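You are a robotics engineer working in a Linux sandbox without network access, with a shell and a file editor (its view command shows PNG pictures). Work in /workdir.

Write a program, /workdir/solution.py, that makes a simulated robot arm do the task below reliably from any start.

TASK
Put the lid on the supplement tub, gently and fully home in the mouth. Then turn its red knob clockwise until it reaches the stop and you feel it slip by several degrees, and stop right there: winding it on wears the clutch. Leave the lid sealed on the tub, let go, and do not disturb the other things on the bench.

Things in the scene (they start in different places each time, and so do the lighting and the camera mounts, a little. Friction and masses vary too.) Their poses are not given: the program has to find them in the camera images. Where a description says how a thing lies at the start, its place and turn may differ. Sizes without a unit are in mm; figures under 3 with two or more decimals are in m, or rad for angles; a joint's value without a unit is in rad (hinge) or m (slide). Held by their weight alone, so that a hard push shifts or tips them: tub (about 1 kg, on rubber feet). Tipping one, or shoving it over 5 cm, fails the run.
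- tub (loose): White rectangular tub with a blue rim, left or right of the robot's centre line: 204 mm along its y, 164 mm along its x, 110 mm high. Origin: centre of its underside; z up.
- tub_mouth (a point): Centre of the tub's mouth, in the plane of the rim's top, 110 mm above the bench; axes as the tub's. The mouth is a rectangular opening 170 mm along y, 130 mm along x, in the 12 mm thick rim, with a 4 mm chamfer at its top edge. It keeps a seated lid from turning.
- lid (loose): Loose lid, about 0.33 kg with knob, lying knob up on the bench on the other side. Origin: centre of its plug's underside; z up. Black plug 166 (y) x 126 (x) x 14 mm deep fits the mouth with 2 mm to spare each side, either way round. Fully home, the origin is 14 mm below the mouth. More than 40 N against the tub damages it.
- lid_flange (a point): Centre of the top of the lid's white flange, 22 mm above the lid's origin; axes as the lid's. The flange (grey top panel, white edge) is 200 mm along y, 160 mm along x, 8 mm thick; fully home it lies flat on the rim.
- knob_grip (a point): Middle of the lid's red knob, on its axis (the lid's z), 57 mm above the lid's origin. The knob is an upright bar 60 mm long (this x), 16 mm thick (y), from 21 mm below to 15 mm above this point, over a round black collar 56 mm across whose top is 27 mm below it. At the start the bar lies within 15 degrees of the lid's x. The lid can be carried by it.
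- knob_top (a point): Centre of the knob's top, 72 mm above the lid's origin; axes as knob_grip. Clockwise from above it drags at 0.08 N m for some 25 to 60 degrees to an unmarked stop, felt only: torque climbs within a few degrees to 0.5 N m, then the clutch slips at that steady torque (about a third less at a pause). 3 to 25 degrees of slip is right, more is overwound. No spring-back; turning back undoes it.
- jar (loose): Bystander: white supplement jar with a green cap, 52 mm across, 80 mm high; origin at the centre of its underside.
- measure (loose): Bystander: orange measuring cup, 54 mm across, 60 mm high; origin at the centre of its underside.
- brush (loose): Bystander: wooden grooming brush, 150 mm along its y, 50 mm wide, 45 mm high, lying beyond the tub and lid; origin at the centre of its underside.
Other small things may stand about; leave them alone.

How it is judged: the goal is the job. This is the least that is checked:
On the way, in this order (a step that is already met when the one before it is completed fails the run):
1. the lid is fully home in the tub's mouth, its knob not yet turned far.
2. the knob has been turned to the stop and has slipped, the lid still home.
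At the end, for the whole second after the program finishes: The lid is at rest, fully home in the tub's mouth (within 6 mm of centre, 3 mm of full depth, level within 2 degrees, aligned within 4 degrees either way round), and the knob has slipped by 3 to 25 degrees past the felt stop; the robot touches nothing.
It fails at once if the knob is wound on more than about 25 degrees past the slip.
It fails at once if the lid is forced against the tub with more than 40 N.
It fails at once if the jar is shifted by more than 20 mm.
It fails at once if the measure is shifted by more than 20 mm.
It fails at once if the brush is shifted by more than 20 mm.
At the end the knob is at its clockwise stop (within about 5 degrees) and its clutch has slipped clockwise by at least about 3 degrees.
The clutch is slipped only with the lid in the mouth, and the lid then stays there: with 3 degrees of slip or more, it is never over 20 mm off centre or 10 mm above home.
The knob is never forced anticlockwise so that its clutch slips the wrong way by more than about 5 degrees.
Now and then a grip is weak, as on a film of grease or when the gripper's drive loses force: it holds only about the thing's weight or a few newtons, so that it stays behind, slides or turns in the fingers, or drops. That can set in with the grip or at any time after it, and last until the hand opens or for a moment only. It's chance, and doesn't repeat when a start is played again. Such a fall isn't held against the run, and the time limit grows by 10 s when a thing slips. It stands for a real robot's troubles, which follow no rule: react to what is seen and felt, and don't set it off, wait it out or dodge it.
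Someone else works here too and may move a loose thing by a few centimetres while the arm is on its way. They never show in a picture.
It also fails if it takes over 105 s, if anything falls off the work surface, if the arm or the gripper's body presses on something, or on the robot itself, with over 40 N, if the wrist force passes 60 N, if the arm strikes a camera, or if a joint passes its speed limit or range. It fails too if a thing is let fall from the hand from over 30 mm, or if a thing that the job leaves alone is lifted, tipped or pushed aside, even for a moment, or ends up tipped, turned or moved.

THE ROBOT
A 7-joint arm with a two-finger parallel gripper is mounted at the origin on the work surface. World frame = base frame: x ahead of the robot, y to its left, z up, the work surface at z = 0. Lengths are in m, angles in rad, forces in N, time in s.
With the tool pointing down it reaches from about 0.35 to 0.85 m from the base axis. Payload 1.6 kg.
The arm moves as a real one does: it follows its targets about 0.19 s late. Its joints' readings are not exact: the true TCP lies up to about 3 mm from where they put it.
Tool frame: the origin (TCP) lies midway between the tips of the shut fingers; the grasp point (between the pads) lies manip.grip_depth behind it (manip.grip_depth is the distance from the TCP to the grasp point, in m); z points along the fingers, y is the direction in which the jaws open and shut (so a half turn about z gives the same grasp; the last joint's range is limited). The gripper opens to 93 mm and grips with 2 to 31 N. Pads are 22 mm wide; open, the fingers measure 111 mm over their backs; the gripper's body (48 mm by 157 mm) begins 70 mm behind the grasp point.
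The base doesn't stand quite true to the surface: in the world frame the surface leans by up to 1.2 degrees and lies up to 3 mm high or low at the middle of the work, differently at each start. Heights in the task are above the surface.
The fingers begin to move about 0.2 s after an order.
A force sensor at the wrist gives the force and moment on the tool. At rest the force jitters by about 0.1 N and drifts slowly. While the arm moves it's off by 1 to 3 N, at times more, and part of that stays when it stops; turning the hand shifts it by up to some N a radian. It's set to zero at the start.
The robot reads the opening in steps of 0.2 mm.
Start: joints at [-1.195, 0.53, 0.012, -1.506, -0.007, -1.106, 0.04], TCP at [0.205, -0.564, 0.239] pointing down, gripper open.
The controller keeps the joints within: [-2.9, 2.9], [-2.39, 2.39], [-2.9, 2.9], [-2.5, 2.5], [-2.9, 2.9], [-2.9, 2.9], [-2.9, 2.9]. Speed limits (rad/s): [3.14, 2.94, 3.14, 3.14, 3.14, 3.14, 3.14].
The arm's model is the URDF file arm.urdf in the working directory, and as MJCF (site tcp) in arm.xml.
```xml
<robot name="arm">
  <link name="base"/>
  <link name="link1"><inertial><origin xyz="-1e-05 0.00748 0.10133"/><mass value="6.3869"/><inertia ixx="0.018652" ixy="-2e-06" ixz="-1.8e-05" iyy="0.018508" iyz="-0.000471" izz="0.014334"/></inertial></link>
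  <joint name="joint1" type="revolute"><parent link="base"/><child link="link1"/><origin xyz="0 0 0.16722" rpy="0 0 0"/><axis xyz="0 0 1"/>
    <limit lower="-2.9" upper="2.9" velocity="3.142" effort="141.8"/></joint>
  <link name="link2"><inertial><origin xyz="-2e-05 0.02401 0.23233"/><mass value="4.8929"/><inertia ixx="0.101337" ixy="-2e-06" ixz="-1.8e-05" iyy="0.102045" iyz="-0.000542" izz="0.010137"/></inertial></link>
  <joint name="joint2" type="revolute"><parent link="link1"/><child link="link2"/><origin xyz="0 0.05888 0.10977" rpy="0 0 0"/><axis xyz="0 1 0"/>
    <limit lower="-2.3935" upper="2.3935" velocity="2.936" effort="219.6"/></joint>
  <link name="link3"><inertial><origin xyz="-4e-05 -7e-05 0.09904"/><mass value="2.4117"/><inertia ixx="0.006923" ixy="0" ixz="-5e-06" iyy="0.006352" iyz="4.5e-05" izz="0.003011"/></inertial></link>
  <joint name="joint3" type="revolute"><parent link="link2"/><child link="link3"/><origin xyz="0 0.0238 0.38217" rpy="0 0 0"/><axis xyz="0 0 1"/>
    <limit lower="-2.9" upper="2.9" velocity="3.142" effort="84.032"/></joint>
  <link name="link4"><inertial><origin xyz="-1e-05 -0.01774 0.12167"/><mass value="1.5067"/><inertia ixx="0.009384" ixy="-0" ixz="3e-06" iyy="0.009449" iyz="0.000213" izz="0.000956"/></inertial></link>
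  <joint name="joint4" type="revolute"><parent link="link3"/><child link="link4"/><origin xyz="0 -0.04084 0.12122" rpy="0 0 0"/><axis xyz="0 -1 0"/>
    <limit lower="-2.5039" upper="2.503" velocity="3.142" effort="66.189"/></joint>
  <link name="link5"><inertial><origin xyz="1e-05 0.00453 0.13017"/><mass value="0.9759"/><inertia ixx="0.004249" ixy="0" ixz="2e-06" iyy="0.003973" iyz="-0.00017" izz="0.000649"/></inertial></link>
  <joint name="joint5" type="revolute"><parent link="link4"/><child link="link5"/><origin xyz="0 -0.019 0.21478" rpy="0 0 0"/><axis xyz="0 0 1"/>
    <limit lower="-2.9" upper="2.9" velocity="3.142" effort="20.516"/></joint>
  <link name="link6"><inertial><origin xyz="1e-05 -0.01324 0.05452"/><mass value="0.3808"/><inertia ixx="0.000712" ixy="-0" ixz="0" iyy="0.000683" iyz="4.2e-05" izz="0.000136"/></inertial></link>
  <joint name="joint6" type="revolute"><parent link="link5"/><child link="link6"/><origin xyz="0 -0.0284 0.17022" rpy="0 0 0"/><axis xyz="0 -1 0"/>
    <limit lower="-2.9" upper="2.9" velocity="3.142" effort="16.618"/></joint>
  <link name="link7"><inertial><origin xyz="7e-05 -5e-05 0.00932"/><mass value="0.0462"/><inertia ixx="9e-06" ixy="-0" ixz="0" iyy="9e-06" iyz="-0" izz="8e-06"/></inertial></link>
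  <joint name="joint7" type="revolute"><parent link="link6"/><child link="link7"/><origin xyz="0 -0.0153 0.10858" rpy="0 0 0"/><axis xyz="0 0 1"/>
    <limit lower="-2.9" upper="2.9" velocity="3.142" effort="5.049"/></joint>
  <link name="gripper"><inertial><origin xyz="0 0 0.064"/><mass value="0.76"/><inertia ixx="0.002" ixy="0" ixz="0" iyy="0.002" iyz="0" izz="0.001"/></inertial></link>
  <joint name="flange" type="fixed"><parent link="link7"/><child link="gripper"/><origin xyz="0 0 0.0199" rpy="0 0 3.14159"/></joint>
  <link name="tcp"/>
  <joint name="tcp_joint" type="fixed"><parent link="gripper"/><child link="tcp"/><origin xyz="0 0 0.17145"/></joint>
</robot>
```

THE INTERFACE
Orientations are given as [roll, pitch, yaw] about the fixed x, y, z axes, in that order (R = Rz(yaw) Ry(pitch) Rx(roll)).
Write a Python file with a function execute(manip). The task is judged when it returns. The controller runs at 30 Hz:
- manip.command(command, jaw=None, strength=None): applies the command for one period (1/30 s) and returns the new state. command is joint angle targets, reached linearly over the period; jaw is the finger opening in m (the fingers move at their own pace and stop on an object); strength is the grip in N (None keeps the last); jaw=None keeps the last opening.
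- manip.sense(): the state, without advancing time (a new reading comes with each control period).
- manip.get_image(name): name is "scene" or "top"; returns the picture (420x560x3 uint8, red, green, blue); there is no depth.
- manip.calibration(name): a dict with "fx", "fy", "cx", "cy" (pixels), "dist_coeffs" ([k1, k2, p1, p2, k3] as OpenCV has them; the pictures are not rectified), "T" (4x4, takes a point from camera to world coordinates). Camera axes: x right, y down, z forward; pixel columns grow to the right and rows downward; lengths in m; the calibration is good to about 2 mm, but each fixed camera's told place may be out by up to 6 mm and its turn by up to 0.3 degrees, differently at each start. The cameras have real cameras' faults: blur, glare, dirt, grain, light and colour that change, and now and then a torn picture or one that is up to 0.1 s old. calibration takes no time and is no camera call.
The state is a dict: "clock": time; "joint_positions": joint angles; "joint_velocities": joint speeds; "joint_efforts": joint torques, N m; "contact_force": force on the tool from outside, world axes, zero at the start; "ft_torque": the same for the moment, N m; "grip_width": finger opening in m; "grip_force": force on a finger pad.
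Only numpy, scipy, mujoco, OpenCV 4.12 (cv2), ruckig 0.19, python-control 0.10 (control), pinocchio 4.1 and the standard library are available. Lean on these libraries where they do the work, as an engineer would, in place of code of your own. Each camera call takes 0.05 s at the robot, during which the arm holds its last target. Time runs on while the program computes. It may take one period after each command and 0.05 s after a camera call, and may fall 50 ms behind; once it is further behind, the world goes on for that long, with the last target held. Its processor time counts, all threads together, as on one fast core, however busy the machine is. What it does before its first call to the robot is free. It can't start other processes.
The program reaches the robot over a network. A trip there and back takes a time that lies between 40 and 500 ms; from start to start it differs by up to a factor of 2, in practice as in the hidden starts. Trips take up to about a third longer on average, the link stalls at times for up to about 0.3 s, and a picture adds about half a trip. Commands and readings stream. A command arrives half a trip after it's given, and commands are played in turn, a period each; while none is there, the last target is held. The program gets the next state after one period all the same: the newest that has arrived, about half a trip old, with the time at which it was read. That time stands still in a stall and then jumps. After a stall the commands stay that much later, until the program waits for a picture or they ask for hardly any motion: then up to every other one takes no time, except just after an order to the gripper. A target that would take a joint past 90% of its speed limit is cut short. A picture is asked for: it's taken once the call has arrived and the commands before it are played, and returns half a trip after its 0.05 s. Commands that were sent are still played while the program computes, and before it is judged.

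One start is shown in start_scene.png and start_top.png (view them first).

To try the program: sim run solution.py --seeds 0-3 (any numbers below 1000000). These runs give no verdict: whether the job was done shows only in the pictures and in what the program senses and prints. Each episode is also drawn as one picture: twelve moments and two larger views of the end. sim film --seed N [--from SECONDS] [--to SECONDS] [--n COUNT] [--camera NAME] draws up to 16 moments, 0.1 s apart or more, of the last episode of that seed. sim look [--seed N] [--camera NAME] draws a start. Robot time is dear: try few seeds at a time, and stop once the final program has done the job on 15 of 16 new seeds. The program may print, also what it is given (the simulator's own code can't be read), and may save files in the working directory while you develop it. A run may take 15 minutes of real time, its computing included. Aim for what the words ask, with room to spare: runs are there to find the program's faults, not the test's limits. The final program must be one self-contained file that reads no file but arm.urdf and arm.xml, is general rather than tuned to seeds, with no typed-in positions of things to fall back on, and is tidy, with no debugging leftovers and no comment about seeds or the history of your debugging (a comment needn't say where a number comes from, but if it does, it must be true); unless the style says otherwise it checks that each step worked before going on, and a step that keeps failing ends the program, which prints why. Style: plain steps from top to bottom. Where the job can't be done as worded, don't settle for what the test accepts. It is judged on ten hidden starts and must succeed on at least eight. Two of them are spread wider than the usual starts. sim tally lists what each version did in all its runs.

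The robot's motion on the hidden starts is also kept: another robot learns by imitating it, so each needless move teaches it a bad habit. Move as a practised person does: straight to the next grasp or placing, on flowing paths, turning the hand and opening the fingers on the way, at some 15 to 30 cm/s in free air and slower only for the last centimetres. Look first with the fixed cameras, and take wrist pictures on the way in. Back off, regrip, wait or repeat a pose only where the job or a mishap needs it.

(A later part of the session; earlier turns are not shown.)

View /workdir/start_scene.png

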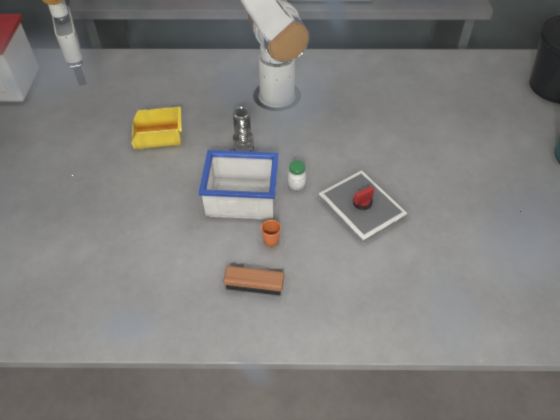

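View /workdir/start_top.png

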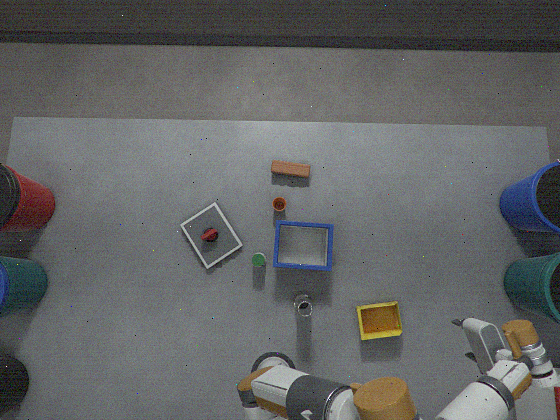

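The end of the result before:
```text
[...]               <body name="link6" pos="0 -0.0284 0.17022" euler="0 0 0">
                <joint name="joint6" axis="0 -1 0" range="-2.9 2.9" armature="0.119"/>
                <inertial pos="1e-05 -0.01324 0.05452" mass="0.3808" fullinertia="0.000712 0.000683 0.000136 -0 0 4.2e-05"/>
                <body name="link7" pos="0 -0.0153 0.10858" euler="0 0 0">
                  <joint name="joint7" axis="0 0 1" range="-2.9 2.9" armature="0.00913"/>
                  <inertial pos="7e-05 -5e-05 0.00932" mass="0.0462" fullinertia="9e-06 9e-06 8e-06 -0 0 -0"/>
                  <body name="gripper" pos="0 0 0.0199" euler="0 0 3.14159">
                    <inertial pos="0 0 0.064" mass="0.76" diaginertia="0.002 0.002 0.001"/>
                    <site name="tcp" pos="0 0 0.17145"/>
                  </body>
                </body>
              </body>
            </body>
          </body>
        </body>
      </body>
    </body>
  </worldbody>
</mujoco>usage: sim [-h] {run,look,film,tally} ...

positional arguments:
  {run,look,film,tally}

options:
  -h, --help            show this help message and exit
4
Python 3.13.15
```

```bash
cd /workdir; sim run --help; sim look --help; sim film --help; sim tally; for s in 1 2; do sim look --seed $s; done; ls pics
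```

```text
usage: sim run [-h] [--seeds SEEDS] [--film] program

positional arguments:
  program

options:
  -h, --help     show this help message and exit
  --seeds SEEDS
  --film
usage: sim look [-h] [--seed SEED] [--camera CAMERA]

options:
  -h, --help       show this help message and exit
  --seed SEED
  --camera CAMERA
usage: sim film [-h] [--seed SEED] [--from START] [--to STOP] [--n N]
                [--camera CAMERA]

options:
  -h, --help       show this help message and exit
  --seed SEED
  --from START
  --to STOP
  --n N
  --camera CAMERA
no runs yet
picture: /workdir/pics/look_1.png
picture: /workdir/pics/look_2.png
look_1.png
look_2.png
```

View /workdir/pics/look_1.png

View /workdir/pics/look_2.png

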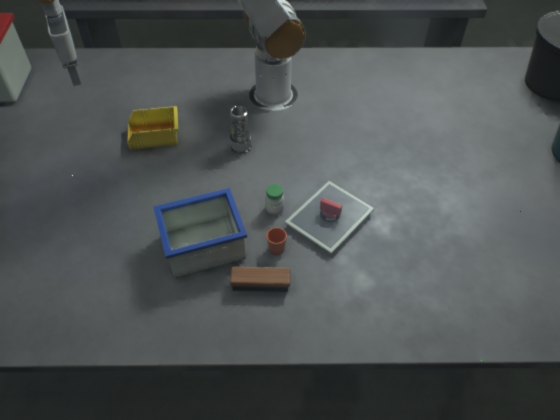

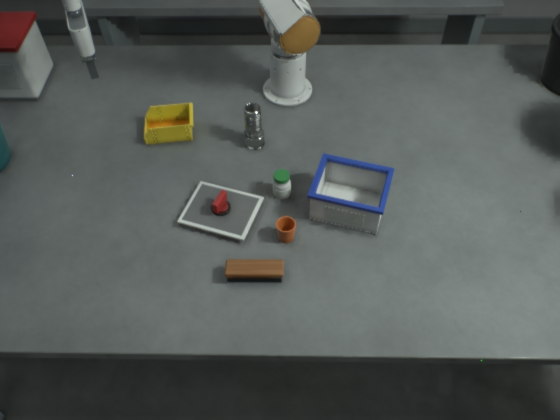

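```bash
cd /workdir; mkdir -p dev data; cat > dev/grab.py <<'E'
import numpy as np, pickle, os, time
def execute(manip):
    d={'cal':{n:manip.calibration(n) for n in('scene','top')},'im':{'scene':[],'top':[]}}
    s=manip.sense(); print(s, manip.grip_depth, [a for a in dir(manip) if not a.startswith('_')])
    for i in range(3):
        for n in('scene','top'):
            d['im'][n].append(manip.get_image(n)); print(n, manip.sense()['clock'])
    print(d['cal'])
    k=len(os.listdir('/workdir/data'))
    pickle.dump(d,open('/workdir/data/g%d_%d.pkl'%(k,os.getpid()),'wb'))
E
time sim run dev/grab.py --seeds 0-1; ls data pics
```

```text
seed 0: ran (3.45 s)
  peaks (forces smoothed over 0.04 s; joint_speed as a share of its limit): {'wrist_N': 0.02, 'joint_speed': 0.0}
  printed:
    {'clock': 0.0, 'joint_positions': array([-1.19479835,  0.53067289,  0.01187961, -1.50616903, -0.00657667,
           -1.10614228,  0.04040687]), 'joint_velocities': array([-6.61435949e-04, -2.70035529e-04, -7.14306482e-04, -4.37136397e-04,
            5.59576465e-05,  1.65665393e-03,  2.85594282e-04]), 'joint_efforts': array([ -0.23794371, -29.06914724,  -1.28261096,   8.67429874,
            -0.43941718,   0.03047655,   0.06210661]), 'contact_force': array([0., 0., 0.]), 'ft_torque': array([-0.00308264, -0.00199397, -0.00463678]), 'grip_force': 0.0, 'grip_width': 0.09322} 0.0115 ['PlanningError', 'calibration', 'command', 'get_image', 'grip_depth', 'sense']
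    scene 0.25
    top 0.625
    scene 1.0
    top 1.3167
    scene 1.7
    top 2.0583
    {'scene': {'fx': 535.5583333333334, 'fy': 534.8816666666668, 'cx': 279.03333333333336, 'cy': 215.23999999999998, 'dist_coeffs': array([0., 0., 0., 0., 0.]), 'T': array([[-2.24720990e-02,  7.87862321e-01, -6.15441279e-01,
             1.47614816e+00],
           [ 9.99603035e-01,  2.81705876e-02, -4.36489802e-04,
             7.05863347e-03],
           [ 1.69934486e-02, -6.15206779e-01, -7.88182619e-01,
             1.20997070e+00],
           [ 0.00000000e+00,  0.00000000e+00,  0.00000000e+00,
             1.00000000e+00]])}, 'top': {'fx': 320.88875, 'fy': 320.94125, 'cx': 280.62, 'cy': 202.71, 'dist_coeffs': array([-3.283e-02,  3.659e-02, -2.300e-04,  3.000e-05, -1.260e-02]), 'T': array([[-0.00730956, -0.98595088,  0.16687549,  0.42527357],
           [-0.99993012,  0.00875722,  0.00794094, -0.02037418],
           [-0.00929074, -0.16680579, -0.985946  ,  1.21920057],
           [ 0.        ,  0.        ,  0.        ,  1.        ]])}}
seed 1: ran (3.47 s)
  peaks (forces smoothed over 0.04 s; joint_speed as a share of its limit): {'wrist_N': 0.02, 'joint_speed': 0.0}
  printed:
    {'clock': 0.0, 'joint_positions': array([-1.19481335,  0.53068105,  0.01186235, -1.50565401, -0.00659058,
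           -1.10612598,  0.04039808]), 'joint_velocities': array([-5.48291673e-04, -1.91228081e-04,  5.35482557e-04,  1.41668103e-04,
            5.55335464e-04,  3.42476113e-04,  6.35326722e-05]), 'joint_efforts': array([  0.38447018, -29.15997349,  -1.05534394,   9.66675528,
            -0.34640228,   0.0480215 ,   0.06105509]), 'contact_force': array([0., 0., 0.]), 'ft_torque': array([ 0.00457563, -0.01046882,  0.00309731]), 'grip_force': 0.0, 'grip_width': 0.09322} 0.0115 ['PlanningError', 'calibration', 'command', 'get_image', 'grip_depth', 'sense']
    scene 0.25
    top 0.6333
    scene 0.9917
    top 1.35
    scene 1.725
    top 2.075
    {'scene': {'fx': 535.5583333333334, 'fy': 534.8816666666668, 'cx': 279.03333333333336, 'cy': 215.23999999999998, 'dist_coeffs': array([0., 0., 0., 0., 0.]), 'T': array([[ 0.00994019,  0.76931774, -0.63878901,  1.49818148],
           [ 0.9999421 , -0.00501468,  0.00952072, -0.00186729],
           [ 0.00412114, -0.63884667, -0.76932305,  1.15592991],
           [ 0.        ,  0.        ,  0.        ,  1.        ]])}, 'top': {'fx': 320.88875, 'fy': 320.94125, 'cx': 280.62, 'cy': 202.71, 'dist_coeffs': array([-3.283e-02,  3.659e-02, -2.300e-04,  3.000e-05, -1.260e-02]), 'T': array([[-0.02026066, -0.98717658,  0.15834112,  0.42699957],
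           [-0.99979338,  0.02026557, -0.00158374,  0.00481182],
           [-0.00164544, -0.15834049, -0.9873832 ,  1.24138094],
           [ 0.        ,  0.        ,  0.        ,  1.        ]])}}
2 run
data:
g0_1076.pkl
g1_1077.pkl

pics:
look_1.png
look_2.png

real	0m12.417s
user	0m0.053s
sys	0m0.021s
```

```bash
cd /workdir; sed -i 's/range(3)/range(2)/; s/; print(s, manip.*$//; /print(d/d; s/; print(n, manip.sense.*$//' dev/grab.py; sim run dev/grab.py --seeds 2-15 | grep -c ran; ls data
cat > dev/mont.py <<'E'
import pickle,glob,cv2,numpy as np
fs=sorted(glob.glob('data/g*.pkl'),key=lambda f:int(f.split('_')[1][:-4]))
for n,sl in(('scene',np.s_[90:320,110:450]),('top',np.s_[120:350,110:450])):
    t=[pickle.load(open(f,'rb'))['im'][n][0][sl] for f in fs]
    cv2.imwrite(f'pics/m_{n}.png',cv2.resize(np.vstack([np.hstack(t[i:i+4]) for i in range(0,16,4)])[...,::-1],None,fx=1.4,fy=1.4,interpolation=cv2.INTER_CUBIC))
E
python dev/mont.py
```

View /workdir/pics/m_scene.png

View /workdir/pics/m_top.png

```text
14
g0_1076.pkl
g10_3301.pkl
g11_3298.pkl
g12_3352.pkl
g13_3355.pkl
g14_4023.pkl
g15_4074.pkl
g1_1077.pkl
g2_1744.pkl
g3_1748.pkl
g4_1749.pkl
g5_1750.pkl
g6_2498.pkl
g7_2549.pkl
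g8_2552.pkl
g9_2555.pkl
```

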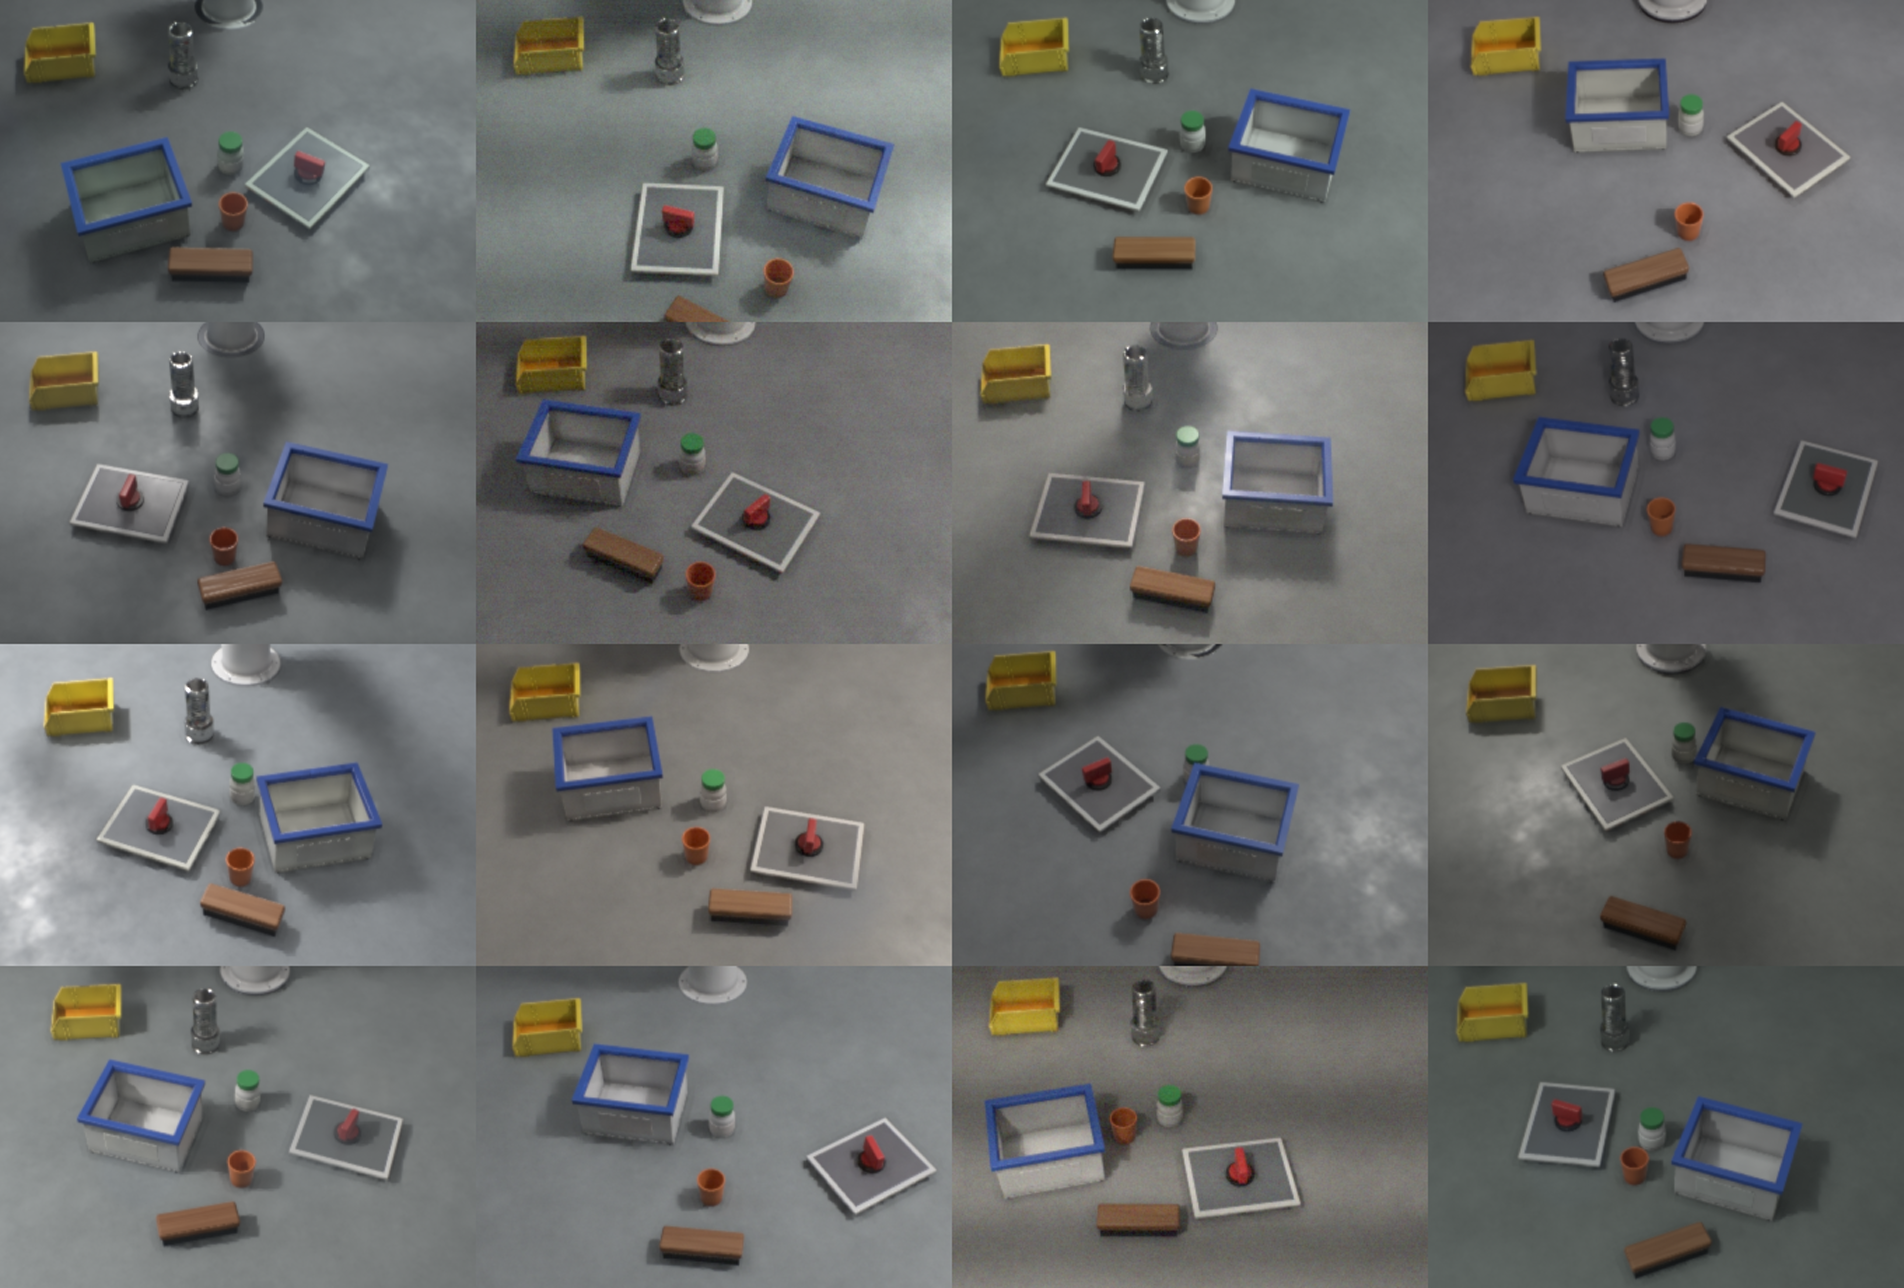

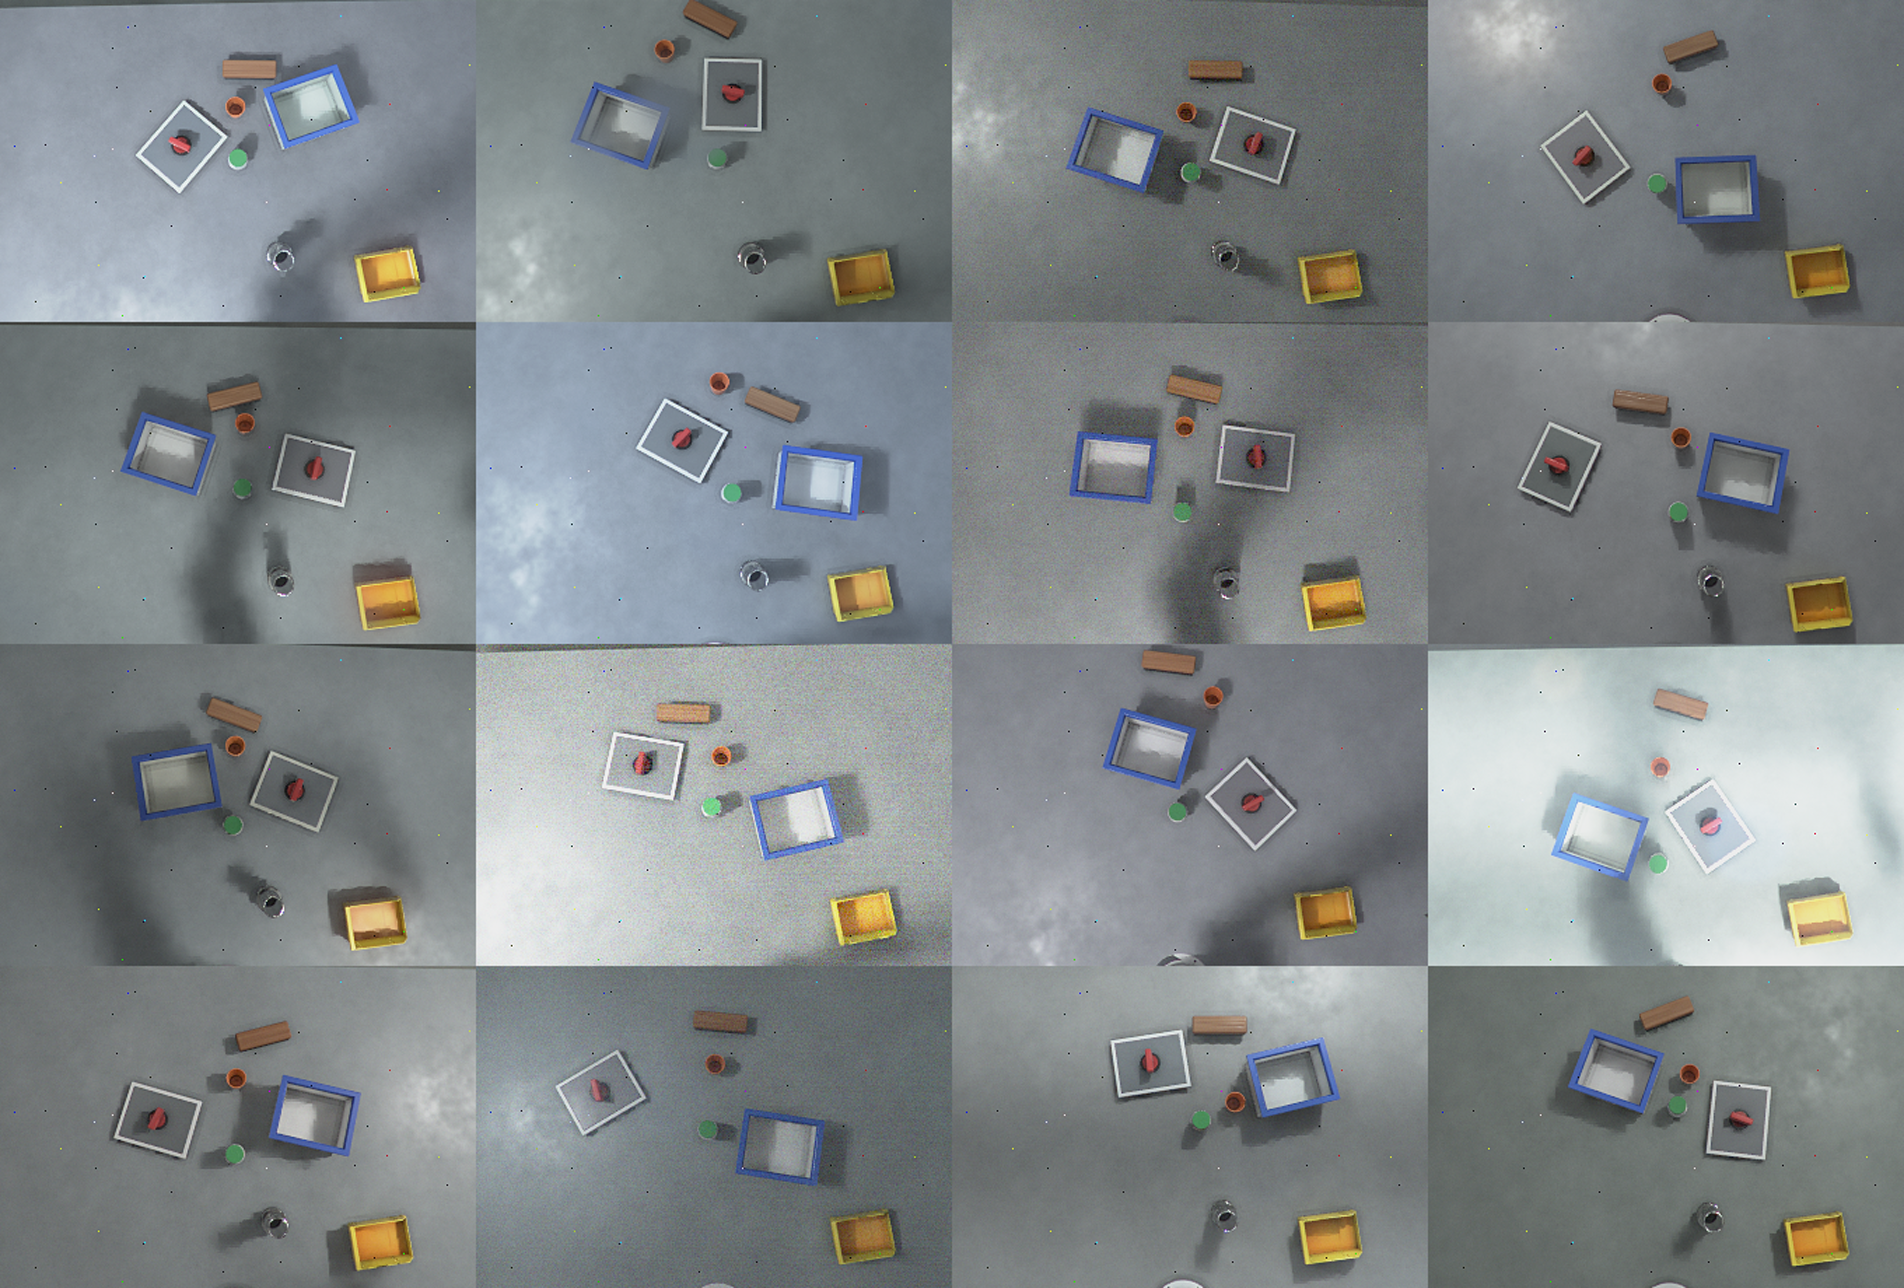

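```bash
cd /workdir; cat > dev/zoom.py <<'E'
import pickle,glob,cv2,numpy as np
fs=sorted(glob.glob('data/g*.pkl'),key=lambda f:int(f.split('_')[1][:-4]))
rows=[]
for k,(a,b) in((2,((150,170),(150,165))),(9,((135,150),(170,170)))):
    d=pickle.load(open(fs[k],'rb'))
    rows.append(np.hstack([d['im']['scene'][0][a[0]:a[0]+110,a[1]:a[1]+240],d['im']['top'][0][b[0]:b[0]+110,b[1]+20:b[1]+210]]))
cv2.imwrite('pics/z.png',cv2.resize(np.vstack(rows)[...,::-1],None,fx=4.5,fy=4.5,interpolation=cv2.INTER_NEAREST))
E
python dev/zoom.py
```

View /workdir/pics/z.png

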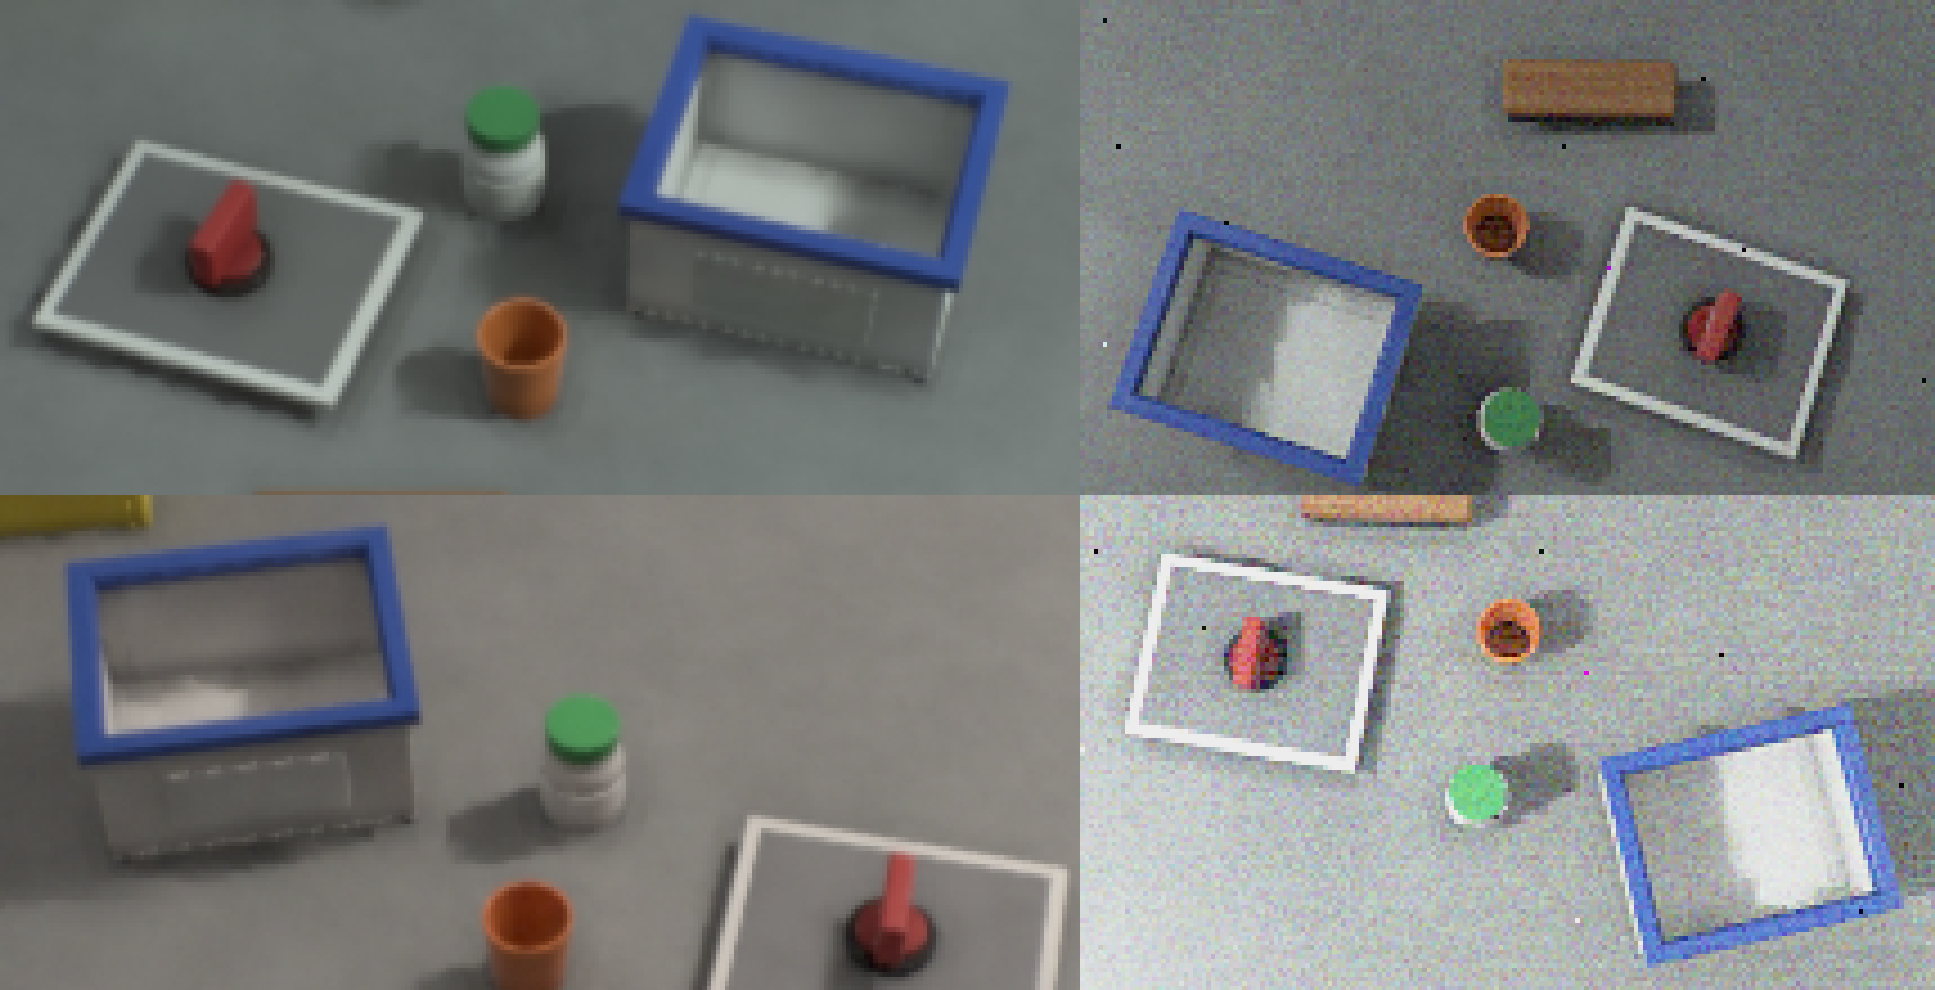

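```bash
cd /workdir; cat > dev/vis.py <<'E'
import itertools

import cv2
import mujoco
import numpy as np
from scipy.optimize import least_squares
from scipy.spatial.transform import Rotation

cv2.setNumThreads(1)

MM, DEG = 1e-3, np.pi / 180
X, Y, Z, YAW = 0, 1, 2, 5
XY, XYZ, TILT = slice(0, 2), slice(0, 3), slice(3, 5)

# A pose is [x, y, z, tilt about x, tilt about y, yaw]. The tub's pose is that of its
# mouth, the lid's that of its flange's top, the hand's that of its grasp point.
RIM_HEIGHT = 110 * MM
FLANGE_HEIGHT = 22 * MM         # flange's top above the plug's underside
FLANGE_THICKNESS = 8 * MM
PLUG_DEPTH = 14 * MM
GRIP_HEIGHT = 35 * MM           # middle of the knob above the flange's top
BAR_THICKNESS = 16 * MM
CAMERAS = ("scene", "top")


class Failure(Exception):
    """A step did not work and trying again will not help."""


# ---------------------------------------------------------------- geometry

def rotation(pose):
    """Rotation matrix of a pose, or of each of an array of poses."""
    pose = np.asarray(pose, float)
    tilt = Rotation.from_rotvec(pose[..., 3:] * [1, 1, 0])
    return (tilt * Rotation.from_rotvec(pose[..., 3:] * [0, 0, 1])).as_matrix()


def to_world(pose, points):
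    pose = np.asarray(pose, float)
    return np.asarray(points) @ np.swapaxes(rotation(pose), -1, -2) + pose[..., None, XYZ]


def raised(pose, height):
    """The pose moved along its own z."""
    return pose + np.r_[rotation(pose)[:, Z] * height, 0, 0, 0]


def half_turn_wrap(angle):
    return (angle + np.pi / 2) % np.pi - np.pi / 2


def box(half_x, half_y, low, high):
    return np.array(list(itertools.product((-half_x, half_x), (-half_y, half_y), (low, high))))


def grid(*axes):
    return np.stack(np.meshgrid(*axes, indexing="ij"), -1).reshape(-1, len(axes))


def span(half, step):
    count = round(half / step)
    return np.arange(-count, count + 1) * step


class Frame:
    """A rectangular band seen in one colour channel: the tub's rim or the lid's white edge.

    Each of its edges is (sign, corners): the channel rises (+1) or falls (-1) going outward
    across it, and it is the outline of these corners (inset, z) of the band's cross-section.
    """

    def __init__(self, channel, half_x, half_y, width, edges):
        self.channel, self.width, self.edges = channel, width, edges
        along = np.linspace(-0.72, 0.72, 7)
        sides = [((s * half_x, t * half_y, 0), (s, 0, 0)) for s in (-1, 1) for t in along]
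        sides += [((t * half_x, s * half_y, 0), (0, s, 0)) for s in (-1, 1) for t in along]
        self.stations, self.outward = np.array(sides, float).transpose(1, 0, 2)
        self.tangent = np.cross([0, 0, 1], self.outward)

    def ring(self, inset, z=0.0):
        return self.stations - self.outward * inset + [0, 0, z]


TUB = Frame("blue", 82 * MM, 102 * MM, 17 * MM,
            [(-1, [(0, 0), (0, -12 * MM)]),
             (+1, [(13 * MM, 0), (17 * MM, -4 * MM), (17 * MM, -12 * MM)])])
LID = Frame("grey", 80 * MM, 100 * MM, 10 * MM, [(+1, [(10 * MM, 0)])])
LID_HULL = box(80 * MM, 100 * MM, -FLANGE_THICKNESS, 0)
PLUG_HULL = box(63 * MM, 83 * MM, -FLANGE_HEIGHT, 0)
BAR_HULL = box(30 * MM, 8 * MM, 14 * MM, 50 * MM)
DISC_HULL = np.array([(24 * MM * np.cos(a), 24 * MM * np.sin(a), z * MM)
                      for a in np.arange(16) * np.pi / 8 for z in (8, 14)])


# ---------------------------------------------------------------- vision

class Camera:
    def __init__(self, calibration):
        c = calibration
        self.K = np.array([[c["fx"], 0, c["cx"]], [0, c["fy"], c["cy"]], [0, 0, 1]])
        self.distortion = np.asarray(c["dist_coeffs"], float)
        self.told = np.asarray(c["T"], float)
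        self.correct(np.zeros(6))

    def correct(self, error):
        self.centre = self.told[:3, 3] + error[:3]
        self.R = cv2.Rodrigues(error[3:])[0] @ self.told[:3, :3]

    def project(self, points):
        image = (points - self.centre) @ (self.R @ self.K.T)
        return image[..., :2] / image[..., 2:]

    def point_at_height(self, pixel, z):
        ray = self.R @ np.linalg.solve(self.K, [*pixel, 1])
        return self.centre + ray * (z - self.centre[Z]) / ray[Z]


def sample(image, pixels):
    """Bilinear samples of an image at an array of pixel positions."""
    rows = pixels.reshape(len(pixels), -1, 2).astype(np.float32)
    return cv2.remap(image, rows, None, cv2.INTER_LINEAR).reshape(pixels.shape[:-1])


class View:
    """One undistorted picture as grey, blue and red channels, and a mask of what is not hidden."""

    def __init__(self, camera, picture):
        self.camera = camera
        rgb = cv2.undistort(picture, camera.K, camera.distortion).astype(np.float32)
        bench = np.median(rgb[120:320:4, 120:440:4], axis=(0, 1))
        r, g, b = cv2.split(cv2.GaussianBlur(rgb / bench, (0, 0), 0.5))
        grey = (r + g + b) / 3
        scale = np.sqrt(grey + 0.1)
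        self.channels = {"grey": grey, "blue": (b - (r + g) / 2) / scale, "red": (r - g) / scale,
                         "orange": (g - b) / scale}
        self.clear = np.ones(grey.shape, np.float32)

    def hide(self, points):
        hull = cv2.convexHull(np.round(self.camera.project(points)).astype(np.int32))
        cv2.fillConvexPoly(self.clear, hull, 0)
        cv2.polylines(self.clear, [hull], True, 0, 2)

    def blobs(self, channel):
        """Centres of the strongest patches of a colour on the part of the bench within reach."""
        image = self.channels[channel]
        if channel == "red":
            image = image - 1.5 * np.maximum(self.channels["orange"], 0)
        reach = np.zeros(image.shape, np.uint8)
        area = box(0.35, 0.6, 0, 0.2) + [0.6, 0, 0]
        cv2.fillConvexPoly(reach, cv2.convexHull(self.camera.project(area).astype(np.int32)), 1)
        image = cv2.GaussianBlur(image, (0, 0), 1.2) * reach * self.clear
        _, _, stats, _ = cv2.connectedComponentsWithStats((image > 0.1).astype(np.uint8))
        stats = stats[1:][stats[1:, cv2.CC_STAT_AREA] >= 12]
        stats = stats[np.argsort(-stats[:, cv2.CC_STAT_AREA])[:4]]
        return stats[:, :2] + (stats[:, 2:4] - 1) / 2

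    def match(self, frame, poses):
        """How well the band stands out from both its sides, for each candidate pose."""
        rings = np.vstack([frame.ring(frame.width / 2), frame.ring(frame.width + 12 * MM),
                           frame.ring(-14 * MM)])
        pixels = self.camera.project(to_world(poses, rings))
        image = cv2.GaussianBlur(self.channels[frame.channel], (0, 0), 0.9)
        band, inside, outside = np.split(sample(image, pixels), 3, axis=1)
        seen = sample(self.clear, pixels[:, :len(frame.stations)])
        contrast = np.clip(band - (2 * inside + outside) / 3, -0.1, 0.25)
        return (contrast * seen).sum(1) / (seen.sum(1) + 4)

    def edges(self, frame, pose, reach):
        """Finds the frame's edges within reach (pixels) of where the pose puts them.

        Returns rows of: point on the body (3), pixel found (2), normal towards the band (2).
        """
        project = lambda points: self.camera.project(to_world(pose, points))
        along = (project(frame.stations + 9 * MM * frame.tangent) - project(frame.stations))
        normal = along[:, ::-1] * [1, -1] / np.linalg.norm(along, axis=1, keepdims=True)
        inward = project(frame.ring(frame.width)) - project(frame.stations)
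        normal *= -np.sign(np.sum(normal * inward, 1, keepdims=True))
        offsets, index, rows = span(reach + 0.5, 0.25), np.arange(len(normal)), []
        for sign, corners in frame.edges:
            across = sign * normal
            rings = np.array([frame.ring(*corner) for corner in corners])
            outline = np.argmin([np.sum(project(ring) * across, 1) for ring in rings], axis=0)
            points = rings[outline, index]
            centre = project(points)
            pixels = (centre[:, None, None] + offsets[:, None, None] * across[:, None, None]
                      + np.linspace(-1, 1, 7)[:, None] * along[:, None, None])
            profile = sample(self.channels[frame.channel], pixels).mean(2)
            slope = profile[:, 4:] - profile[:, :-4]
            peak = slope.argmax(1)
            height = slope[index, peak]
            weight = np.maximum(slope - 0.6 * height[:, None], 0) + 1e-9
            weight *= np.abs(np.arange(slope.shape[1]) - peak[:, None]) <= 4
            shift = weight @ offsets[2:-2] / weight.sum(1)
            seen = sample(self.clear, pixels[:, np.abs(offsets) <= 1]).min((1, 2)) > 0.5
            good = seen & (peak > 0) & (peak < slope.shape[1] - 1) & (height > 0.02)
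            if good.any():
                good &= height > 0.25 * np.median(height[good])
            rows.append(np.c_[points, centre + shift[:, None] * across, across][good])
        return np.vstack(rows)


EDGE_NOISE = 0.35               # pixels
EDGE_BIAS = 0.25                # pixels by which blur may swell or shrink a band
LYING = np.array([50 * MM, 50 * MM, 0.1 * MM, 0.02 * DEG, 0.02 * DEG, 20 * DEG])


def edge_errors(view, edges, pose, swell):
    miss = view.camera.project(to_world(pose, edges[:, :3])) - edges[:, 3:5]
    return (np.sum(miss * edges[:, 5:], 1) - swell * EDGE_BIAS) / EDGE_NOISE


def soften(errors):
    """Residuals whose squares give a Cauchy loss, so that false edges carry little weight."""
    return np.sign(errors) * 1.5 * np.sqrt(np.log1p((errors / 1.5) ** 2))


def fit(views, frame, guess, spread):
    """Refines a pose against the views; spread is how far each coordinate may be out.

    Returns the pose and the number of edge points in each view that agree with it.
    """
    def errors(u):
        return [edge_errors(view, found, guess + u[:6] * spread, swell)
                for view, found, swell in zip(views, edges, u[6:])]

    u = np.zeros(6 + len(views))
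    for reach in (3.0, 1.5):
        edges = [view.edges(frame, guess + u[:6] * spread, reach) for view in views]
        u = least_squares(lambda u: np.r_[soften(np.concatenate(errors(u)) * 1.5 / reach), u],
                          u, method="lm", xtol=1e-3, ftol=1e-3).x
    return guess + u[:6] * spread, np.array([np.sum(np.abs(e) < 2) for e in errors(u)])


def best_match(views, frame, poses):
    scores = sum(view.match(frame, poses) for view in views)
    return poses[scores.argmax()], scores.max()


def find_lying(view, frame, colour, blob_height, height):
    """Finds a level frame at a given height in one view, starting from patches of a colour."""
    offsets = grid(span(12 * MM, 6 * MM), span(12 * MM, 6 * MM), [0], [0], [0], span(90 * DEG, 5 * DEG))
    centres = [view.camera.point_at_height(blob, blob_height) for blob in view.blobs(colour)]
    if not centres:
        return None
    poses = np.vstack([offsets + [c[X], c[Y], height, 0, 0, 0] for c in centres])
    pose, agreeing = fit([view], frame, best_match([view], frame, poses)[0], LYING)
    return pose if agreeing[0] >= 0.6 * len(frame.stations) * len(frame.edges) else None


def on_bench(bench, x, y, yaw, height):
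    """Pose of a thing standing on the bench: (height at mid-reach, tilt about x, tilt about y)."""
    z = bench[0] + bench[1] * y - bench[2] * (x - 0.55) + height
    return np.array([x, y, z, bench[1], bench[2], yaw])


def adjust_cameras(views, tubs, lids):
    """Finds the cameras' mounting errors and the bench's lean that make both views agree.

    tubs and lids hold the poses found in each view alone. Returns the tub's and lid's poses.
    """
    sightings = [(view, body, view.edges(frame, pose, 1.5))
                 for body, (frame, poses) in enumerate(((TUB, tubs), (LID, lids)))
                 for view, pose in zip(views, poses) if pose is not None]
    start = [next(p for p in poses if p is not None)[[X, Y, YAW]] for poses in (tubs, lids)]
    mount = np.repeat([3 * MM, 0.15 * DEG], 3)

    def apply(u):
        for view, error in zip(views, u[:12].reshape(2, 6)):
            view.camera.correct(error * mount)
        bench = u[12:15] * [1.8 * MM, 0.5 * DEG, 0.5 * DEG]
        places = start + u[15:21].reshape(2, 3) * LYING[[X, Y, YAW]]
        return on_bench(bench, *places[0], RIM_HEIGHT), on_bench(bench, *places[1], FLANGE_HEIGHT)

    def residuals(u, loss):
        poses = apply(u)
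        errors = [edge_errors(view, edges, poses[body], swell)
                  for (view, body, edges), swell in zip(sightings, u[21:])]
        return np.r_[0.5 * loss(np.concatenate(errors)), u]

    u = np.zeros(21 + len(sightings))
    for loss in (np.asarray, soften):
        u = least_squares(residuals, u, args=(loss,), method="lm", xtol=1e-3, ftol=1e-3).x
    global DBG; DBG = u
    return apply(u)


def knob_angle(views, lid, angles):
    """The one of these turns of the bar on the lid whose outline best matches the red seen."""
    scores = np.zeros(len(angles))
    for view in views:
        corner = np.round(view.camera.project(raised(lid, GRIP_HEIGHT)[XYZ])) - 20
        patch = grid(np.arange(160), np.arange(160))[:, ::-1].reshape(160, 160, 2) / 4 + corner
        red = sample(view.channels["red"], patch)
        red = np.clip(red / max(np.percentile(red, 97), 0.05), 0, 0.8) - 0.4
        red *= sample(view.clear, patch)
        for i, angle in enumerate(angles):
            outline = np.zeros(red.shape, np.uint8)
            for hull in (BAR_HULL, DISC_HULL):
                pixels = view.camera.project(to_world(lid + [0, 0, 0, 0, 0, angle], hull))
                cv2.fillConvexPoly(outline, cv2.convexHull(((pixels - corner) * 64).astype(np.int32)), 1, shift=4)
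            scores[i] += red[outline > 0].sum()
    return angles[scores.argmax()]
E
cat > dev/tv.py <<'E'
import sys; sys.path.insert(0,'dev')
import vis
from vis import *
import pickle,glob,time
np.set_printoptions(precision=1,suppress=True,linewidth=200)
U=np.array([1e3]*3+[1/DEG]*3)
fs=sorted(glob.glob('data/g*.pkl'),key=lambda f:int(f.split('_')[1][:-4]))
us=[];tiles=[]
for k,f in enumerate(fs):
  d=pickle.load(open(f,'rb'))
  for j in (0,1):
    t=time.process_time()
    views=[View(Camera(d['cal'][n]),d['im'][n][j]) for n in CAMERAS]
    tubs=[find_lying(v,TUB,'blue',RIM_HEIGHT-.005,RIM_HEIGHT) for v in views]
    lids=[find_lying(v,LID,'red',.05,FLANGE_HEIGHT) for v in views]
    t1=time.process_time()
    df=lambda p:None if p[0] is None or p[1] is None else ((p[0]-p[1])*U)[[0,1,5]]
    tub,lid=adjust_cameras(views,tubs,lids); us.append(vis.DBG)
    t2=time.process_time()
    ka=[knob_angle(v,lid,span(24*DEG,2*DEG))/DEG for v in([views[0]],[views[1]],views)]
    print(k,df(tubs),df(lids),'tub',tub*U,'lid',(lid*U)[[0,1,2,5]],np.array(ka),fit(views,TUB,tub,LYING)[1],fit(views,LID,lid,LYING)[1],'%.2f %.2f'%(t1-t,t2-t1))
us=np.array([u for u in us if len(u)==25]); np.set_printoptions(precision=2);print(us.mean(0));print(us.std(0))
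E
OMP_NUM_THREADS=1 python dev/tv.py
```

```text
0 [ 8.9 -9.8  0.1] [  8.5 -10.    0.2] tub [ 638.1 -186.1  109.4   -0.     0.4   18.1] lid [550.  157.4  21.9  48.9] [12. 12. 12.] [55 56] [28 28] 0.19 0.09
0 [ 8.9 -9.8  0.1] [  8.5 -10.    0.2] tub [ 638.1 -186.1  109.4   -0.     0.4   18.1] lid [550.  157.4  21.9  48.9] [12. 12. 12.] [55 56] [28 28] 0.19 0.12
1 [-23.3   2.1   0.4] [-16.8   0.9   0.5] tub [587.7 226.7 115.2   0.9  -0.  -19.5] lid [684.6 -57.3  22.8 -92.1] [-16. -12. -12.] [56 56] [28 28] 0.20 0.12
1 [-23.4   2.3   0.4] [-16.8   0.9   0.5] tub [587.7 226.7 115.2   0.9  -0.  -19.5] lid [684.7 -57.3  22.8 -92.1] [-14. -12. -12.] [56 56] [28 28] 0.19 0.10
2 [-9.9  5.5  0.6] [-2.4  8.4  0.6] tub [522.  182.7 114.1   1.   -0.2 -16.4] lid [ 549.  -178.    20.2  -17.9] [-2. -6. -4.] [56 56] [28 28] 0.14 0.10
2 [-10.    5.5   0.7] [-2.4  8.3  0.7] tub [522.  182.8 114.1   1.   -0.3 -16.4] lid [ 549.  -177.9   20.2  -17.9] [-2. -6. -2.] [56 56] [28 28] 0.14 0.11
3 [9.  2.4 0.1] [5.2 1.5 0.4] tub [ 412.3 -111.3  108.1    0.2   -0.7    3.4] lid [490.7 238.1  22.2 -50.5] [12. 10. 12.] [56 56] [28 28] 0.15 0.10
3 [9.  2.4 0.1] [5.2 1.5 0.4] tub [ 412.3 -111.3  108.1    0.2   -0.7    3.5] lid [490.6 238.1  22.1 -50.5] [12. 10. 12.] [56 56] [28 28] 0.15 0.11
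4 [-14.9  -3.4   0. ] [-14.1  -7.    0. ] tub [574.3 191.5 111.5   0.1   0.2 -16.9] lid [ 546.  -193.5   23.   -13.1] [6. 0. 2.] [54 56] [27 28] 0.16 0.10
4 [-14.9  -3.4   0. ] [-14.  -7.   0.] tub [574.3 191.5 111.5   0.1   0.2 -16.9] lid [ 546.  -193.5   23.   -13.1] [6. 0. 2.] [54 56] [27 28] 0.17 0.10
5 [ 2.5 -8.9  0.6] [-2.5 -5.6  0.8] tub [ 489.1 -269.8  106.9    0.6   -0.    -8.6] lid [614.7  79.4  22.7 -29.1] [-10. -16. -12.] [54 56] [28 28] 0.21 0.17
5 [ 2.4 -8.9  0.7] [-2.5 -5.6  0.8] tub [ 489.1 -269.9  106.9    0.6   -0.    -8.5] lid [614.7  79.4  22.6 -29.1] [-10. -16. -10.] [56 56] [28 28] 0.20 0.16
6 [-0.1  0.8  0.2] [4.  0.7 0.3] tub [545.3 183.  112.5   0.5   0.4  -4.8] lid [ 581.5 -185.6   21.    -6.7] [14. 10. 12.] [54 56] [28 28] 0.15 0.09
6 [-0.2  0.8  0.2] [4.  0.7 0.3] tub [545.4 183.  112.5   0.5   0.4  -4.9] lid [ 581.6 -185.6   21.    -6.7] [14. 10. 12.] [53 56] [28 28] 0.15 0.11
7 [-9.1  5.6  0.2] [-13.4   8.3  -0.1] tub [ 525.1 -175.5  109.1    0.4   -0.3  -10.9] lid [539.2 308.   24.5  68.4] [0. 2. 0.] [56 56] [28 28] 0.22 0.12
7 [-9.1  5.6  0.2] [-13.4   8.3  -0.1] tub [ 525.1 -175.5  109.1    0.4   -0.3  -10.9] lid [539.1 308.   24.5  68.4] [0. 2. 2.] [56 56] [28 28] 0.21 0.13
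8 [9.1 0.8 0. ] [ 9.1  2.  -0. ] tub [555.1 138.9 110.4  -0.    0.1  11.5] lid [ 546.2 -170.6   22.4  -20.5] [ 4. -2.  2.] [56 56] [28 28] 0.22 0.15
8 [9.1 0.7 0. ] [ 9.1  2.  -0. ] tub [555.1 138.9 110.4  -0.    0.1  11.5] lid [ 546.2 -170.6   22.4  -20.5] [ 4. -2.  2.] [56 56] [28 28] 0.22 0.13
9 [-10.6   2.2   0.1] [-7.6  2.9  0.1] tub [ 464.5 -199.7  111.9   -0.2    0.3   11.2] lid [624.8 197.6  21.5 -11.2] [0. 4. 2.] [56 56] [28 28] 0.23 0.19
9 [-10.7   2.1   0. ] [-7.6  3.   0.1] tub [ 464.6 -199.6  112.    -0.3    0.2   11.2] lid [624.8 197.7  21.4 -11.2] [0. 4. 2.] [56 56] [28 28] 0.23 0.20
10 [0.4 7.  0.1] [2.4 7.  0.1] tub [623.5  99.3 111.3   0.4   0.2 -14.1] lid [ 491.9 -173.9   21.6  -45.7] [ -8. -12. -12.] [56 56] [28 28] 0.14 0.09
10 [0.4 7.  0.2] [2.4 7.  0.1] tub [623.5  99.3 111.2   0.4   0.2 -14.1] lid [ 491.9 -173.8   21.7  -45.7] [ -8. -16. -12.] [56 56] [28 28] 0.17 0.11
11 [ 5.  -4.7 -0.1] [ 4.2 -4.8 -0.1] tub [414.9 179.7 108.9  -0.1  -0.2 -18.7] lid [ 443.2 -102.8   21.4  -56.5] [ 2. -4. -4.] [56 56] [28 28] 0.21 0.13
11 [ 5.2 -4.6 -0.1] [ 4.2 -4.8 -0.1] tub [414.8 179.7 108.8  -0.1  -0.2 -18.7] lid [ 443.4 -102.7   21.5  -56.5] [ 4. -2. -4.] [56 56] [28 28] 0.20 0.13
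12 [ 4.3 -4.1 -0.5] [ 9.  -4.8 -0.2] tub [ 526.5 -196.8  111.6   -0.6   -0.5  -13. ] lid [521.3 210.7  19.3 -15.6] [ -6. -12.  -8.] [56 56] [28 28] 0.21 0.15
12 [ 4.3 -4.1 -0.5] [ 9.  -4.8 -0.2] tub [ 526.5 -196.8  111.6   -0.6   -0.5  -13. ] lid [521.3 210.8  19.3 -15.6] [ -6. -12.  -8.] [56 56] [28 28] 0.20 0.14
13 [-9.6 -2.1  0.1] [-9.4 -4.7  0.1] tub [ 444.9 -156.9  111.2    0.1    0.2   -9.5] lid [597.7 319.2  23.5  30.6] [-18. -12. -16.] [56 56] [28 28] 0.24 0.12
13 [-9.6 -2.2  0. ] [-9.4 -4.7  0.2] tub [ 444.8 -156.9  111.1    0.1    0.2   -9.5] lid [597.7 319.3  23.5  30.6] [-18. -14. -16.] [56 56] [28 28] 0.14 0.10
14 [ 0.   0.2 -0.4] [ 2.4 -0.6 -0.1] tub [ 611.2 -262.3  113.1   -0.4   -0.4   14.7] lid [653.4 107.9  22.7  10.3] [-4.  0. -2.] [54 56] [28 28] 0.14 0.10
14 [ 0.   0.2 -0.4] [ 2.3 -0.6 -0.1] tub [ 611.2 -262.3  113.1   -0.4   -0.4   14.7] lid [653.4 107.9  22.8  10.3] [-4.  0. -2.] [54 56] [28 28] 0.22 0.13
15 [ 1.3 -0.3  0.3] [ 7.3  1.5 -0.1] tub [627.5 145.1 112.9   0.7  -0.3 -18.2] lid [ 513.4 -179.3   20.1   84.1] [-18. -12. -16.] [56 56] [28 28] 0.19 0.11
15 [ 1.3 -0.4  0.3] [ 7.4  1.5 -0.1] tub [627.5 145.1 112.9   0.7  -0.3 -18.2] lid [ 513.4 -179.3   20.1   84.1] [-18. -12. -14.] [56 56] [28 28] 0.16 0.10
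[-0.01  0.03 -0.21 -0.09 -0.12 -0.16  0.01 -0.03 -0.31 -0.04  0.01  0.13  0.32  0.44 -0.12  0.04 -0.   -0.    0.02  0.   -0.01 -1.19 -0.65  0.25  0.25]
[0.44 0.32 0.52 0.46 0.74 0.32 0.45 0.33 0.54 0.35 0.45 0.25 0.31 0.88 0.67 0.14 0.06 0.01 0.12 0.06 0.01 0.37 0.12 0.4  0.29]
```

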